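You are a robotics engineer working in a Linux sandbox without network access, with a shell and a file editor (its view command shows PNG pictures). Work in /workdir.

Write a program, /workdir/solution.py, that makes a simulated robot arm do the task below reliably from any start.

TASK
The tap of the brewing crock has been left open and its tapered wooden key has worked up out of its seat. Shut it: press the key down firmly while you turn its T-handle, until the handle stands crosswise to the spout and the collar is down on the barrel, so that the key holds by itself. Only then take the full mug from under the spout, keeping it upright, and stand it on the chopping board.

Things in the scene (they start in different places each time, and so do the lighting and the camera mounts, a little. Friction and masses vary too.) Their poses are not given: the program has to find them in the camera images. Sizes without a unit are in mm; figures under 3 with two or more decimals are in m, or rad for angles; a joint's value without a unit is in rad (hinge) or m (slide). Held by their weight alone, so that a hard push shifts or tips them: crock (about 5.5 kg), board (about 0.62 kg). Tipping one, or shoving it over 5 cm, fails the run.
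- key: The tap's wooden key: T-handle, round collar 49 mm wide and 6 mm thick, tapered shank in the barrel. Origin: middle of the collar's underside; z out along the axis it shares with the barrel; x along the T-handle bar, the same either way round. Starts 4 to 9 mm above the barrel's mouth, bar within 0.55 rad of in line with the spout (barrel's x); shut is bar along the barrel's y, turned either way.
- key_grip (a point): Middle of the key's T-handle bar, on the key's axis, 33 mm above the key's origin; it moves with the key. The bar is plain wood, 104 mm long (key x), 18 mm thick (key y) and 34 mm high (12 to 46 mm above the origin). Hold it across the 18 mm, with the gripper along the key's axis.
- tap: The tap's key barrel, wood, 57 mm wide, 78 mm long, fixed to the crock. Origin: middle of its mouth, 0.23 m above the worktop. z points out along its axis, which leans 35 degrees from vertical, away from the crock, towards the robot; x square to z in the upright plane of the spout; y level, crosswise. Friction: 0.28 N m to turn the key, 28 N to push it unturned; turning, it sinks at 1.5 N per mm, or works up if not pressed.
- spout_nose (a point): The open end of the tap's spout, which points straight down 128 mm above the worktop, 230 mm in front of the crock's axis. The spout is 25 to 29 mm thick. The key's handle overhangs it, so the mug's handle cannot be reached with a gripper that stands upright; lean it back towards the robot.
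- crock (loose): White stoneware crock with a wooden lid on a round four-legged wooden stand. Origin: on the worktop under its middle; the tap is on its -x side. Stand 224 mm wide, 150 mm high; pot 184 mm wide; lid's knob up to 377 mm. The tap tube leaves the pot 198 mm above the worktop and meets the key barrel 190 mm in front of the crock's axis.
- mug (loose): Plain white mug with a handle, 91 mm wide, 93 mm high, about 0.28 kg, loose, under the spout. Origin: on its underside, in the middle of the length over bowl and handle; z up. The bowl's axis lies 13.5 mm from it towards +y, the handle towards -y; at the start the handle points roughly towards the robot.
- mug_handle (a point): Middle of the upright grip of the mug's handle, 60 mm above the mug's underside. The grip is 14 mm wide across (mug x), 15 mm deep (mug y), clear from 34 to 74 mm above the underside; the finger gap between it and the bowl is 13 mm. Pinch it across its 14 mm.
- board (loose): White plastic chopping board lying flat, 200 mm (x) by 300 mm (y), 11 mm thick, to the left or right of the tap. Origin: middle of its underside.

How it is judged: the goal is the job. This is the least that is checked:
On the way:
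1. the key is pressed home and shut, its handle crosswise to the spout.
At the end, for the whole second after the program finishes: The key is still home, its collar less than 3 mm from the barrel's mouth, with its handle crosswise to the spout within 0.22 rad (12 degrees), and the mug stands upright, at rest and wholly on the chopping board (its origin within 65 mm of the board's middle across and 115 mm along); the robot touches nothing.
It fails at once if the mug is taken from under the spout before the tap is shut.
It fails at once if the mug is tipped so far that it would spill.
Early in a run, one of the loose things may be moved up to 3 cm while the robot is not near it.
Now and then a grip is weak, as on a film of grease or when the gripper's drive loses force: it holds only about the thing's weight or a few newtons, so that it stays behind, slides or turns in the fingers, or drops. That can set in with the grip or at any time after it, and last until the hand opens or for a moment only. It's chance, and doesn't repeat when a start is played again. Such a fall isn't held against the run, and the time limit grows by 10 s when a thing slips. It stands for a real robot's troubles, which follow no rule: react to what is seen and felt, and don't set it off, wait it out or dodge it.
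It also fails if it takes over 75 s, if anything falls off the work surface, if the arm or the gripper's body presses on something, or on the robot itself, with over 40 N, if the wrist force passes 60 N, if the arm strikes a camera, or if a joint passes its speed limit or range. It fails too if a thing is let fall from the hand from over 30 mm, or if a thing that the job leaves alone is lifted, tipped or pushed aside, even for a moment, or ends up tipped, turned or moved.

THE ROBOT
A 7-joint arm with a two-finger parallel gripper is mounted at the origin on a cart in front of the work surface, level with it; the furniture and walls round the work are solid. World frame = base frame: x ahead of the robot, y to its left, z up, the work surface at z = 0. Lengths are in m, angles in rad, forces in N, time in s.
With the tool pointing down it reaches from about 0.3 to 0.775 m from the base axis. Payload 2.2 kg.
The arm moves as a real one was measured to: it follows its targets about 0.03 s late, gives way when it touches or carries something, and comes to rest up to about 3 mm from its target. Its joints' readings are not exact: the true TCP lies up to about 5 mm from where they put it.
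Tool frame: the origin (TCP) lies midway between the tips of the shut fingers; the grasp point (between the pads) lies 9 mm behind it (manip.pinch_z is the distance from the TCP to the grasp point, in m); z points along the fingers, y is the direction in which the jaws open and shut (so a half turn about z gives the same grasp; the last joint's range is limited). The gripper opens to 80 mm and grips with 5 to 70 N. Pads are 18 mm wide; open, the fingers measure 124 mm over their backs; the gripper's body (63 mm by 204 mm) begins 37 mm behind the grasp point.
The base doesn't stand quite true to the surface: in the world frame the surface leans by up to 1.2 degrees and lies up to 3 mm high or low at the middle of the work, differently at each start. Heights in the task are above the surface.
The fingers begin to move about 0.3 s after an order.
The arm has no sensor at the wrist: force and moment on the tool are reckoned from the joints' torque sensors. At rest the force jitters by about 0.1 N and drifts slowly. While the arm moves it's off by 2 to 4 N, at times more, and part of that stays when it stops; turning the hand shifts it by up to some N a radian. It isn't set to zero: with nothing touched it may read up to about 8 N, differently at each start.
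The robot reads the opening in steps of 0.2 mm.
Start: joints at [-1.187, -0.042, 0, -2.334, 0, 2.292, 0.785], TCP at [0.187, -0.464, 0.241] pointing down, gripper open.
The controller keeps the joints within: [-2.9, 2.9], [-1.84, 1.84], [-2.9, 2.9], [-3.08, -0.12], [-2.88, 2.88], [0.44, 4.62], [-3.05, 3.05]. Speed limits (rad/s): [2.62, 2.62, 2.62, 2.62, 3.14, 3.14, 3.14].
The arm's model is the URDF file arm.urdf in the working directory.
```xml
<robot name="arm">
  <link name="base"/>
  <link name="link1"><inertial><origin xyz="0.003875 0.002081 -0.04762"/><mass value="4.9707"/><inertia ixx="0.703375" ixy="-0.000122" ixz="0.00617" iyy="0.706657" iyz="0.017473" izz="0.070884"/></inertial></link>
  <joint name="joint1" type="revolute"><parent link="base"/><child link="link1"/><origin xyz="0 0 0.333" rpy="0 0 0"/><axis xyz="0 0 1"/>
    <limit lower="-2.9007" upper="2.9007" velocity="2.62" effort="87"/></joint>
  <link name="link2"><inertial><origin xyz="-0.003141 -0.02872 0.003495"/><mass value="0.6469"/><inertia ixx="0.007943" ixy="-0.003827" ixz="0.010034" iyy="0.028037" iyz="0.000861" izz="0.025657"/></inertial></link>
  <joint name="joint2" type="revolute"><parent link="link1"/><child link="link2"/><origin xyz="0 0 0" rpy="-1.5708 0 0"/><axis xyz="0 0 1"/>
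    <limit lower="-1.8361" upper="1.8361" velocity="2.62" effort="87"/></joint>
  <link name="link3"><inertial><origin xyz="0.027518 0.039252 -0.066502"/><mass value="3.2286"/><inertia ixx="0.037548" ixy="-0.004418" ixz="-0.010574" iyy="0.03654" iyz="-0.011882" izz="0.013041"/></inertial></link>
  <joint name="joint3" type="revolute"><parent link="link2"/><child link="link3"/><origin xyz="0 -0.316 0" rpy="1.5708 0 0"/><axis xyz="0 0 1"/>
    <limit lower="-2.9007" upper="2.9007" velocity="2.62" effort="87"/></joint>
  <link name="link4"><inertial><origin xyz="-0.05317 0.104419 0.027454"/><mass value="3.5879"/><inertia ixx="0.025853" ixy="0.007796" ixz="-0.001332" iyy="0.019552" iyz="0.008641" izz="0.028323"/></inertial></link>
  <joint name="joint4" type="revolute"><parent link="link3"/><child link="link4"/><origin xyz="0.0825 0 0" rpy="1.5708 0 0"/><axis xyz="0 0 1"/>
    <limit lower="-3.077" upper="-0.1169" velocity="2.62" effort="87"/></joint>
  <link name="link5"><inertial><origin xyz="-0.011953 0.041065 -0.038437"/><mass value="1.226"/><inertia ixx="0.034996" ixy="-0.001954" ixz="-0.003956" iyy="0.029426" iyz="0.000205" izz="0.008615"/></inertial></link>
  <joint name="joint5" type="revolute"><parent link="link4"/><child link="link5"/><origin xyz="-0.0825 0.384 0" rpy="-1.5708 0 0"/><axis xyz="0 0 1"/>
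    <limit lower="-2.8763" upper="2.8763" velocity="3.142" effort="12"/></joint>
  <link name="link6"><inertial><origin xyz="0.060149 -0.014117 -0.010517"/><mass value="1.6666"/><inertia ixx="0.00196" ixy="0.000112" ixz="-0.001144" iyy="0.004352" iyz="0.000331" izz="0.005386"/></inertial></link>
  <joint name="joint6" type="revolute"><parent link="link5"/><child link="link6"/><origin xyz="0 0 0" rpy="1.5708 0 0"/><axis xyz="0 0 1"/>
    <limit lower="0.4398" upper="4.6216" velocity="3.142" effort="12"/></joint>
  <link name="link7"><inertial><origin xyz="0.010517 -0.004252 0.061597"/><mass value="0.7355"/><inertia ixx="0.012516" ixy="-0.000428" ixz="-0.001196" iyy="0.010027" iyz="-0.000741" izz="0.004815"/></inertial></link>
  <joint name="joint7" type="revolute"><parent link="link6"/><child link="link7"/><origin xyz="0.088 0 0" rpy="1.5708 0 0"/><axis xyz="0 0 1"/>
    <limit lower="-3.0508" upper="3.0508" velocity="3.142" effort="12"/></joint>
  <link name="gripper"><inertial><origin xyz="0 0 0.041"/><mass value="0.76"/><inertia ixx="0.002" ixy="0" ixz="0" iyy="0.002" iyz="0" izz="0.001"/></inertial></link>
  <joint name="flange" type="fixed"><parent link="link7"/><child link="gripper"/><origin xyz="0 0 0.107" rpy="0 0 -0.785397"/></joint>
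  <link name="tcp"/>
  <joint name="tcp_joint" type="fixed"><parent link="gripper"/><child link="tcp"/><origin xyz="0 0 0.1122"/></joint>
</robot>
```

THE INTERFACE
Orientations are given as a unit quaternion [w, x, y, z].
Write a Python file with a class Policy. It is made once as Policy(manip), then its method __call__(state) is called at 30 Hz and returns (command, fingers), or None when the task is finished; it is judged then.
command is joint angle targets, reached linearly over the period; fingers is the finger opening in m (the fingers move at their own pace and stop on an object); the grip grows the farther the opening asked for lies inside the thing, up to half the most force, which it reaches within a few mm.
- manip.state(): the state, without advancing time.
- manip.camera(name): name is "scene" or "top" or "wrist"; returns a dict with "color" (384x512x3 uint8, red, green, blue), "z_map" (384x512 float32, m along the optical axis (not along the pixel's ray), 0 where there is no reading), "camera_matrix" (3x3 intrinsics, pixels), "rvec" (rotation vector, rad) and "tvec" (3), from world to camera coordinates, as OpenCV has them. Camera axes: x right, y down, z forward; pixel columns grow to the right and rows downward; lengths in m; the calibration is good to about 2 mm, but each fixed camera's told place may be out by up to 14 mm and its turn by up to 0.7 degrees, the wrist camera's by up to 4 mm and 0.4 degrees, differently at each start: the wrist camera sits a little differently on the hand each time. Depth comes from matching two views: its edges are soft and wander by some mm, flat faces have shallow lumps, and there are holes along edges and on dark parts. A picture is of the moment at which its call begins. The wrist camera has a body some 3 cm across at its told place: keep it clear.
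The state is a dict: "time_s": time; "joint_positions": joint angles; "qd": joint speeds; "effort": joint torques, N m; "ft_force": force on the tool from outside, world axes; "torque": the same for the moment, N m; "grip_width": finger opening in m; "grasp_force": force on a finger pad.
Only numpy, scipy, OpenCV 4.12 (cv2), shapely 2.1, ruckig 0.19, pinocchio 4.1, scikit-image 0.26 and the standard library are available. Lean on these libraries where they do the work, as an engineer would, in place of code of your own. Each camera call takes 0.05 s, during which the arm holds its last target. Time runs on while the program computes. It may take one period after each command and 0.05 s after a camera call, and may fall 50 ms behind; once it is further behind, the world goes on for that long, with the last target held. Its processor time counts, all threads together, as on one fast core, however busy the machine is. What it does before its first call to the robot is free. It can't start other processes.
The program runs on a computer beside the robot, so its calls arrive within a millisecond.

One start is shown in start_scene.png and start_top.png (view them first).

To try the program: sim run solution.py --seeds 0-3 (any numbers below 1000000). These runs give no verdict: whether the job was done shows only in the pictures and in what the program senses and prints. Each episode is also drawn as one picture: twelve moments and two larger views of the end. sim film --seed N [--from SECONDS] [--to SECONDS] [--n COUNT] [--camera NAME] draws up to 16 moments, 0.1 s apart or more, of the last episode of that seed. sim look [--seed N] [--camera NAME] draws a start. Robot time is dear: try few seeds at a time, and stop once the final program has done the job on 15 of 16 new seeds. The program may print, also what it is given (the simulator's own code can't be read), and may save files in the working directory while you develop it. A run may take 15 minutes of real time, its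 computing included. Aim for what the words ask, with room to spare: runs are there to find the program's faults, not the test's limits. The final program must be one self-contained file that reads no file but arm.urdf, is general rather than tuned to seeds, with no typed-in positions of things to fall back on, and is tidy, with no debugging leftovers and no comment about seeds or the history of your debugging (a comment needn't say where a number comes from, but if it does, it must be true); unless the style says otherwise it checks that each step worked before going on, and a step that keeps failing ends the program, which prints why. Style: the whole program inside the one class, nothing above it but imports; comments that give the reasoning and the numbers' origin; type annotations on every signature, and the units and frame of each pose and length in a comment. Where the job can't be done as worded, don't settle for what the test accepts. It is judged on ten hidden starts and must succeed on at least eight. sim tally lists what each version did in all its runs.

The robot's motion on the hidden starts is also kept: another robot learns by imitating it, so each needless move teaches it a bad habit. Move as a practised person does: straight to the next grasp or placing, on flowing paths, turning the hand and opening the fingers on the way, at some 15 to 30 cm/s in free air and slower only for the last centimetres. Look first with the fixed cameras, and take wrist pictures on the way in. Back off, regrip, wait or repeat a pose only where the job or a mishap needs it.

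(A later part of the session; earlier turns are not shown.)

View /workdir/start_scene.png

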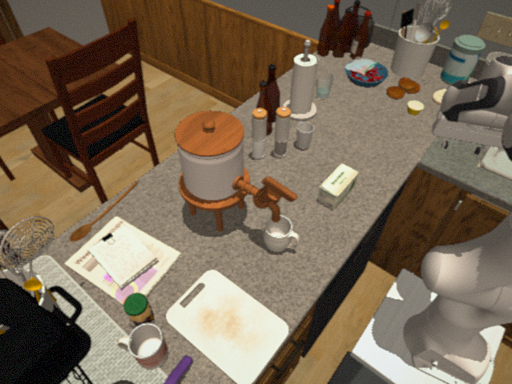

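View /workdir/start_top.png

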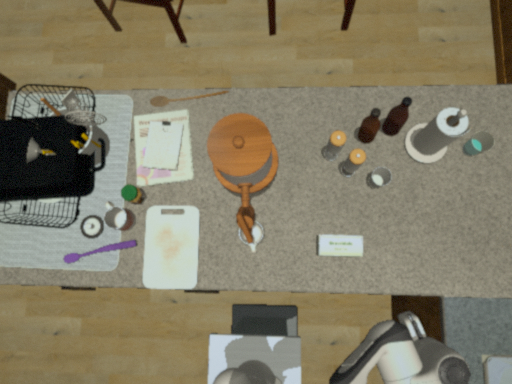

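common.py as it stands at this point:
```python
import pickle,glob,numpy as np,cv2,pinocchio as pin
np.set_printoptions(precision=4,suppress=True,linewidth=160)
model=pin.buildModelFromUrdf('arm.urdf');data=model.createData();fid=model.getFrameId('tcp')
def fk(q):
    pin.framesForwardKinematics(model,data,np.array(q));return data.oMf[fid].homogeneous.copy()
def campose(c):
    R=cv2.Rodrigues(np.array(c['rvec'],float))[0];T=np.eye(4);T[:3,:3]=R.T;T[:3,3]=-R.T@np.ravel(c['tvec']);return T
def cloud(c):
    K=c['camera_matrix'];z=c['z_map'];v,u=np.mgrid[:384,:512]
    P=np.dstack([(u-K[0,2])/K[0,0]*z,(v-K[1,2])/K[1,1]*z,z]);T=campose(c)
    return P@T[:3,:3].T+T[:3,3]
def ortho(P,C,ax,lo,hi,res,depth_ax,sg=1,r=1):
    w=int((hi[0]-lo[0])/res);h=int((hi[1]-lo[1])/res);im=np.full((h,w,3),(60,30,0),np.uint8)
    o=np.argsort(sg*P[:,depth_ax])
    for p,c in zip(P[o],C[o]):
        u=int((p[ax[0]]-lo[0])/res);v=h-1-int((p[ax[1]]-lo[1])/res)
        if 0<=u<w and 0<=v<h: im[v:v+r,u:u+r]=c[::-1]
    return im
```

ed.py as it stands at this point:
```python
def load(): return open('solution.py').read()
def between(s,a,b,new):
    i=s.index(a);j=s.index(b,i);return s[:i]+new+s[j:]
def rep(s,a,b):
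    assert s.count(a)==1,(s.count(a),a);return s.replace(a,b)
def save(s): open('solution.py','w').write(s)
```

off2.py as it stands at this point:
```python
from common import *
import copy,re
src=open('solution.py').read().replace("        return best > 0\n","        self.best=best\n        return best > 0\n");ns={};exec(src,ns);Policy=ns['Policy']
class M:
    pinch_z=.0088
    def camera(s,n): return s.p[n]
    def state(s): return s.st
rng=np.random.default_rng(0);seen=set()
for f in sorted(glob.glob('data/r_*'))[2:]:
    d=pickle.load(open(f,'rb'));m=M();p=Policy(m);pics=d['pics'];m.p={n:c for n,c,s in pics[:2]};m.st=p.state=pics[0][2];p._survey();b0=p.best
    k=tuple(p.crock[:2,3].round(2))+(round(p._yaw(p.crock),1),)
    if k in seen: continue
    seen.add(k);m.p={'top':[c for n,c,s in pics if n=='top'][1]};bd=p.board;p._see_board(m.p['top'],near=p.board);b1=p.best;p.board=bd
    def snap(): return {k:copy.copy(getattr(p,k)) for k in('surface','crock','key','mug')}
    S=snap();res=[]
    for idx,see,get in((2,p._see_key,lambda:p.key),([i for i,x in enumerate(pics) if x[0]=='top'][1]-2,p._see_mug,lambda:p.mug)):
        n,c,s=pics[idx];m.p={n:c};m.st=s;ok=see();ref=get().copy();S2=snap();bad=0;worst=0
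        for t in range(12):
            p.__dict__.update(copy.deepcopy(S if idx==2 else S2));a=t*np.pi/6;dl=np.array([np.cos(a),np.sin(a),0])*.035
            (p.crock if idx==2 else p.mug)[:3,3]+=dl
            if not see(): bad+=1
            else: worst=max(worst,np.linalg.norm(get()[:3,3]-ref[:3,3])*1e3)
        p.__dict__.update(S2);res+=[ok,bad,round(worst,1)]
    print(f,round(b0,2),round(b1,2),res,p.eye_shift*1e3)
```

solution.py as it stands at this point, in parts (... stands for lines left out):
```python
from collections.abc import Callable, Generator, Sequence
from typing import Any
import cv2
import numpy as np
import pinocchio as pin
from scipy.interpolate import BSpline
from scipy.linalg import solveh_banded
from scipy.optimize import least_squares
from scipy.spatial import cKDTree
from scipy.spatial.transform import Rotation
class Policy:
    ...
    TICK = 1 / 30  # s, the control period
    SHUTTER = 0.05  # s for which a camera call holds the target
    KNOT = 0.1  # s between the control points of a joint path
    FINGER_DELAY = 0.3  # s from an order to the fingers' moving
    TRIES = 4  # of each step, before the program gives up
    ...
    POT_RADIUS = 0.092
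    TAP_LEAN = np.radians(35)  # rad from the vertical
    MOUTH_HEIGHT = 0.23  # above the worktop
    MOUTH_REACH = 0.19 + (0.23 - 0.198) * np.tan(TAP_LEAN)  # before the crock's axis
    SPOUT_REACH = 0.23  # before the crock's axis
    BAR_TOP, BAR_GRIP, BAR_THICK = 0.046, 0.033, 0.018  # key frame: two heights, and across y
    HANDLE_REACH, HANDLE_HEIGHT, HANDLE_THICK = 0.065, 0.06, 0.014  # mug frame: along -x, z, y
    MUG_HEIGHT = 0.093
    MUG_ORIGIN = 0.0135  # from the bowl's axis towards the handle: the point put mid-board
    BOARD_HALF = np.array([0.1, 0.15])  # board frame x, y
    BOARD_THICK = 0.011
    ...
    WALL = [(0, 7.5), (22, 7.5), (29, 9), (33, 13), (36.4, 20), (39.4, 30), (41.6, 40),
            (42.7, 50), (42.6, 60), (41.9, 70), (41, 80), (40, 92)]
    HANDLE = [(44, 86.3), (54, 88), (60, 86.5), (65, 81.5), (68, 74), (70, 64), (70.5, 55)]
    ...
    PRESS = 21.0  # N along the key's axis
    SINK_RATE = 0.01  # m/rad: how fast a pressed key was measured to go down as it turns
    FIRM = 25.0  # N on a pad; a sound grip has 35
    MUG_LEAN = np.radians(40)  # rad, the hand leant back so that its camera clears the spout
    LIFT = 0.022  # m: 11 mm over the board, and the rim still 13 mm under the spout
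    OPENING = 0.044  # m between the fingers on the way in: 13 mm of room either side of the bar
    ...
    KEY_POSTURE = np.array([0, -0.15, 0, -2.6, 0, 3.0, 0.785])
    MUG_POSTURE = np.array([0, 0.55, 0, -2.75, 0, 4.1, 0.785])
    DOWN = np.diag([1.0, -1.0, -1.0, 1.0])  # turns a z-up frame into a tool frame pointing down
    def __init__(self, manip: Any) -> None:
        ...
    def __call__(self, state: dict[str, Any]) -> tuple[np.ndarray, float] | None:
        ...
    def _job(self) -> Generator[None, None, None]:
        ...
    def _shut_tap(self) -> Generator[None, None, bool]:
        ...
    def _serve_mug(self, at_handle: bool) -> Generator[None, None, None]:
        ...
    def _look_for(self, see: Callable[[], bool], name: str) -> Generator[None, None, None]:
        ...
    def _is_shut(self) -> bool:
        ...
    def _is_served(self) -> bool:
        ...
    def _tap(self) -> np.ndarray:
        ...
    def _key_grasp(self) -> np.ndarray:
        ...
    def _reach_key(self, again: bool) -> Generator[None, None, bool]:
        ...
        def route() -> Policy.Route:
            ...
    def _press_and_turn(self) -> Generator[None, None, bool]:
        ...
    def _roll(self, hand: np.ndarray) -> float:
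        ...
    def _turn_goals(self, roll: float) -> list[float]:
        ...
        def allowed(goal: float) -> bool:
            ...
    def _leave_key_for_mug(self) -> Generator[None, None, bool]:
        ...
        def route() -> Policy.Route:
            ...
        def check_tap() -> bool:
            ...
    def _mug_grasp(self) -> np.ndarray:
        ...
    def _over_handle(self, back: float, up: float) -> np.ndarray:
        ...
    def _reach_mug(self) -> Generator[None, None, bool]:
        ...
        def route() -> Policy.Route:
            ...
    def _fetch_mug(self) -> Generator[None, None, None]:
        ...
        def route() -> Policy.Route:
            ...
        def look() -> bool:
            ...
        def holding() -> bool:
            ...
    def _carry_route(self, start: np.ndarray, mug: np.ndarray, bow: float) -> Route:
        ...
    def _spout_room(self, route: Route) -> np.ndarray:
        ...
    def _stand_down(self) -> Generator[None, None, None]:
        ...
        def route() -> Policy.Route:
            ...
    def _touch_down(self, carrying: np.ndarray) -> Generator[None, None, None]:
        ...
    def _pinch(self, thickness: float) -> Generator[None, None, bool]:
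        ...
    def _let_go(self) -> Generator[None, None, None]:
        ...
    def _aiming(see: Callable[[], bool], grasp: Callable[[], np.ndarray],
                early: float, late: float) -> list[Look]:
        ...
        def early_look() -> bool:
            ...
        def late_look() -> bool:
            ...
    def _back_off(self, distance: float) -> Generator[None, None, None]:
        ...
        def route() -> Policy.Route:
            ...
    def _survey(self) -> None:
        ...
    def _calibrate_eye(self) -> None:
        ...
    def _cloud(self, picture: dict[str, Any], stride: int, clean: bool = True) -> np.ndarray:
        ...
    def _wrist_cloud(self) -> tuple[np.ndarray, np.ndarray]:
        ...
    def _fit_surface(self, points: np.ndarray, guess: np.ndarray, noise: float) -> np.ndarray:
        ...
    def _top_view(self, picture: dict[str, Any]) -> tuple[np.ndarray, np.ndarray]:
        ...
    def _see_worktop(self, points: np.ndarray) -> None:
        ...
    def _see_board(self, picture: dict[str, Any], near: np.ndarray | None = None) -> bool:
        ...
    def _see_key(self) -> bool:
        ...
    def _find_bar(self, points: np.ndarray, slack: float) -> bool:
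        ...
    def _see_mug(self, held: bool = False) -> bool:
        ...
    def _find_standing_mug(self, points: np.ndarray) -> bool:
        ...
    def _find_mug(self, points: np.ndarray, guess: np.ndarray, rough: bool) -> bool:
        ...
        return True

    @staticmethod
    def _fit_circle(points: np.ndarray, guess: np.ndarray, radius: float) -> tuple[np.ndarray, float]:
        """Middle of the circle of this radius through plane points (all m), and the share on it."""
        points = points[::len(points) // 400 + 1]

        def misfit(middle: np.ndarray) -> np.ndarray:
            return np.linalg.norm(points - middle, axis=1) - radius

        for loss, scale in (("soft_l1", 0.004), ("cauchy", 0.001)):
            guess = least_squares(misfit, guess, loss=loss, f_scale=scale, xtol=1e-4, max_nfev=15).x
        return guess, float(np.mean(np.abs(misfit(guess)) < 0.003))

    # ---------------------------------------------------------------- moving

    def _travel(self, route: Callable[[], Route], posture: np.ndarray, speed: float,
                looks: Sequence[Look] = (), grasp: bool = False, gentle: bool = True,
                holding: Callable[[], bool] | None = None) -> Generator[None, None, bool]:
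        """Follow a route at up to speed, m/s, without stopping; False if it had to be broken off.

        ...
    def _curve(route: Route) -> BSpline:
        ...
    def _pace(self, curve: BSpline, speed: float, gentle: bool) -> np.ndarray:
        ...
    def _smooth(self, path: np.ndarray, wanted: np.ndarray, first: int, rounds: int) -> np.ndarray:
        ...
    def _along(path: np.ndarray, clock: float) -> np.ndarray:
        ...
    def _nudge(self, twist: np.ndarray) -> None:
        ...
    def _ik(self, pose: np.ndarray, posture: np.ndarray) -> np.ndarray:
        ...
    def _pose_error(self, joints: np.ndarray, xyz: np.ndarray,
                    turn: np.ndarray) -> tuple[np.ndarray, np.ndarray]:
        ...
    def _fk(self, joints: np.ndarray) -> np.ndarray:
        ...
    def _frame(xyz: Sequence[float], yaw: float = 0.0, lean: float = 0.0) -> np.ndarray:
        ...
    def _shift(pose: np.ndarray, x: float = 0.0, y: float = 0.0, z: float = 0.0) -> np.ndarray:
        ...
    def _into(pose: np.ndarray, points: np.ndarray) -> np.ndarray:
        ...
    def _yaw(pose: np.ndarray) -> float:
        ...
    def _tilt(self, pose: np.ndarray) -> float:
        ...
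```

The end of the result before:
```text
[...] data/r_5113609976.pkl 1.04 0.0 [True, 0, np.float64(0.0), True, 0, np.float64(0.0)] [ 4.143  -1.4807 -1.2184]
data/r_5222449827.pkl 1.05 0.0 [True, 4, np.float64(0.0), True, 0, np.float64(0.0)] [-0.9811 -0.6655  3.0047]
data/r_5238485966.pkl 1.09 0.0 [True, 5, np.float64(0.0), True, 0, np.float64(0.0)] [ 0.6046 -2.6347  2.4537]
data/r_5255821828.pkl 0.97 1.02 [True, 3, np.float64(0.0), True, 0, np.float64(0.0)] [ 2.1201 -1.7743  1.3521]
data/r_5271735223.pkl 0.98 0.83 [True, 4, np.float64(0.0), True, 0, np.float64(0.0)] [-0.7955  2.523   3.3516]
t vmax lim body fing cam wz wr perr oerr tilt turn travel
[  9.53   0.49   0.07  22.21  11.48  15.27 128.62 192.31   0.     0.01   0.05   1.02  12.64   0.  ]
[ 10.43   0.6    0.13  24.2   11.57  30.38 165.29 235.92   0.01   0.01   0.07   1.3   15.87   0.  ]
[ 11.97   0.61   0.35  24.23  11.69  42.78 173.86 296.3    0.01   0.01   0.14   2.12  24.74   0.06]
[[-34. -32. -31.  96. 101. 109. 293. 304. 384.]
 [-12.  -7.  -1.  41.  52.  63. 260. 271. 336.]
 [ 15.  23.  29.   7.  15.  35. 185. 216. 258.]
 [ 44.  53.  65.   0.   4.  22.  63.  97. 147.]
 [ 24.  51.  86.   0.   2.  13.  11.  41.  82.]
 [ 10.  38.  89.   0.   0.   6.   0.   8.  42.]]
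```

```bash
cd /workdir; cat > off3.py <<'E'
from common import *
import copy
from solution import Policy
class M:
    pinch_z=.0088
    def camera(s,n): return s.p[n]
    def state(s): return s.st
class P(Policy):
    def _fit_circle(s,a,g,r):
        o=Policy._fit_circle(a,g,r);r>.05 and print('  fit',len(a),g,o,end='');return o
d=pickle.load(open('data/r_4887976632.pkl','rb'));m=M();p=P(m);pics=d['pics'];m.p={n:c for n,c,s in pics[:2]};m.st=p.state=pics[0][2];p._survey();C=p.crock.copy()
n,c,s=pics[2];m.p={n:c};m.st=s
for t in range(12):
    a=t*np.pi/6;p.crock=C.copy();p.crock[:2,3]+=np.array([np.cos(a),np.sin(a)])*.035;print(' ',p._see_key())
E
python off3.py
```

```text
  fit 626 [ 0.7754 -0.0163] (array([0.582 , 0.0151]), 0.1501597444089457)  fit 3562 [0.582  0.0151] (array([0.5758, 0.0307]), 0.10606060606060606)  False
  fit 633 [0.7707 0.0012] (array([ 0.5603, -0.0715]), 0.5899053627760252)  fit 2912 [ 0.5603 -0.0715] (array([ 0.5576, -0.063 ]), 0.41483516483516486)  False
  fit 735 [0.7579 0.014 ] (array([ 0.5602, -0.0707]), 0.5217391304347826)  fit 2934 [ 0.5602 -0.0707] (array([ 0.5574, -0.0628]), 0.43869209809264303)  False
  fit 815 [0.7404 0.0187] (array([ 0.5635, -0.0802]), 0.47794117647058826)  fit 2608 [ 0.5635 -0.0802] (array([ 0.5581, -0.0648]), 0.5040214477211796)  False
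  fit 686 [0.7229 0.014 ] (array([ 0.7348, -0.0197]), 0.8221574344023324)  fit 2813 [ 0.7348 -0.0197] (array([ 0.7349, -0.0197]), 1.0)  True
  fit 616 [0.7101 0.0012] (array([ 0.735 , -0.0199]), 0.9967532467532467)  fit 2812 [ 0.735  -0.0199] (array([ 0.7349, -0.0197]), 1.0)  True
  fit 633 [ 0.7054 -0.0163] (array([ 0.735 , -0.0197]), 1.0)  fit 2813 [ 0.735  -0.0197] (array([ 0.7349, -0.0197]), 1.0)  True
  fit 655 [ 0.7101 -0.0338] (array([ 0.735 , -0.0196]), 0.9390243902439024)  fit 2814 [ 0.735  -0.0196] (array([ 0.7349, -0.0197]), 1.0)  True
  fit 806 [ 0.7229 -0.0466] (array([ 0.7346, -0.0201]), 0.7397769516728625)  fit 2815 [ 0.7346 -0.0201] (array([ 0.7349, -0.0197]), 1.0)  True
  fit 824 [ 0.7404 -0.0513] (array([0.5903, 0.0912]), 0.5345454545454545)  fit 2418 [0.5903 0.0912] (array([0.5843, 0.0836]), 0.40173410404624277)  False
  fit 697 [ 0.7579 -0.0466] (array([0.589 , 0.0897]), 0.5816618911174785)  fit 2472 [0.589  0.0897] (array([0.583 , 0.0824]), 0.384180790960452)  False
  fit 636 [ 0.7707 -0.0338] (array([ 0.5824, -0.003 ]), 0.1509433962264151)  fit 3666 [ 0.5824 -0.003 ] (array([ 0.5558, -0.0488]), 0.28065395095367845)  False
```

```bash
cd /workdir; python - <<'E'
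from ed import *
s=load()
s=between(s,"        def misfit(middle","    # ---------------------------------------------------------------- moving",'''        def misfit(shift: np.ndarray) -> np.ndarray:
            return np.linalg.norm(points - guess - shift, axis=1) - radius

        # Starting with steps of 1 cm, lest the fit leap to the mirror image of a short arc.
        for loss, scale in (("soft_l1", 0.004), ("cauchy", 0.001)):
            fit = least_squares(misfit, np.zeros(2), loss=loss, f_scale=scale, x_scale=0.01, max_nfev=15)
            guess = guess + fit.x
        return guess, float(np.mean(np.abs(fit.fun) < 0.003))

''')
save(s)
E
OMP_NUM_THREADS=1 python off2.py | cut -c1-100; sed -i 's/\*.035/*.05/' off2.py; OMP_NUM_THREADS=1 python off2.py | cut -c1-100
```

```text
data/r_4887970451.pkl 1.1 1.11 [True, 0, np.float64(0.0), True, 0, np.float64(0.0)] [-2.0317 -1.8394
data/r_4887970454.pkl 1.15 1.17 [True, 0, np.float64(0.0), True, 0, np.float64(0.0)] [ 0.0738 -1.068
data/r_4887973867.pkl 1.09 0.0 [True, 0, np.float64(0.0), True, 0, np.float64(0.0)] [ 0.323  -0.8329
data/r_4887976632.pkl 1.07 1.11 [True, 0, np.float64(0.0), True, 0, np.float64(0.0)] [ 3.743  -1.052
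data/r_4902393357.pkl 1.06 1.1 [True, 0, np.float64(0.0), True, 0, np.float64(0.0)] [ 0.1915 -2.0579
data/r_4903952915.pkl 1.11 0.96 [True, 0, np.float64(0.0), True, 0, np.float64(0.0)] [0.5302 0.4302 
data/r_5098607438.pkl 1.14 1.12 [True, 0, np.float64(0.0), True, 0, np.float64(0.0)] [1.7487 0.8187 
data/r_5098666380.pkl 1.03 0.87 [True, 0, np.float64(0.0), True, 0, np.float64(0.0)] [ 0.6511 -2.359
data/r_5111825854.pkl 1.09 1.08 [True, 0, np.float64(0.0), True, 0, np.float64(0.0)] [ 3.2152  1.550
data/r_5113609976.pkl 1.04 0.0 [True, 0, np.float64(0.0), True, 0, np.float64(0.0)] [ 4.143  -1.4807
data/r_5222449827.pkl 1.05 0.0 [True, 0, np.float64(0.0), True, 0, np.float64(0.0)] [-0.9811 -0.6655
data/r_5238485966.pkl 1.09 0.0 [True, 0, np.float64(0.0), True, 0, np.float64(0.0)] [ 0.6046 -2.6347
data/r_5255821828.pkl 0.97 1.02 [True, 0, np.float64(0.0), True, 0, np.float64(0.0)] [ 2.1201 -1.774
data/r_5271735223.pkl 0.98 0.83 [True, 0, np.float64(0.0), True, 0, np.float64(0.0)] [-0.7955  2.523
data/r_4887970451.pkl 1.1 1.11 [True, 0, np.float64(0.0), True, 0, np.float64(0.3)] [-2.0317 -1.8394
data/r_4887970454.pkl 1.15 1.17 [True, 0, np.float64(0.0), True, 0, np.float64(0.1)] [ 0.0738 -1.068
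data/r_4887973867.pkl 1.09 0.0 [True, 0, np.float64(0.0), True, 0, np.float64(0.0)] [ 0.323  -0.8329
data/r_4887976632.pkl 1.07 1.11 [True, 0, np.float64(0.0), True, 0, np.float64(0.2)] [ 3.743  -1.052
data/r_4902393357.pkl 1.06 1.1 [True, 0, np.float64(0.0), True, 0, np.float64(0.0)] [ 0.1915 -2.0579
data/r_4903952915.pkl 1.11 0.96 [True, 0, np.float64(0.0), True, 0, np.float64(0.1)] [0.5302 0.4302 
data/r_5098607438.pkl 1.14 1.12 [True, 0, np.float64(0.0), True, 0, np.float64(0.0)] [1.7487 0.8187 
data/r_5098666380.pkl 1.03 0.87 [True, 0, np.float64(0.0), True, 0, np.float64(0.4)] [ 0.6511 -2.359
data/r_5111825854.pkl 1.09 1.08 [True, 0, np.float64(0.0), True, 0, np.float64(0.1)] [ 3.2152  1.550
data/r_5113609976.pkl 1.04 0.0 [True, 0, np.float64(0.0), True, 0, np.float64(0.1)] [ 4.143  -1.4807
data/r_5222449827.pkl 1.05 0.0 [True, 0, np.float64(0.0), True, 0, np.float64(0.1)] [-0.9811 -0.6655
data/r_5238485966.pkl 1.09 0.0 [True, 0, np.float64(0.0), True, 0, np.float64(0.1)] [ 0.6046 -2.6347
data/r_5255821828.pkl 0.97 1.02 [True, 0, np.float64(0.0), True, 0, np.float64(0.1)] [ 2.1201 -1.774
data/r_5271735223.pkl 0.98 0.83 [True, 0, np.float64(0.0), True, 0, np.float64(0.2)] [-0.7955  2.523
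```

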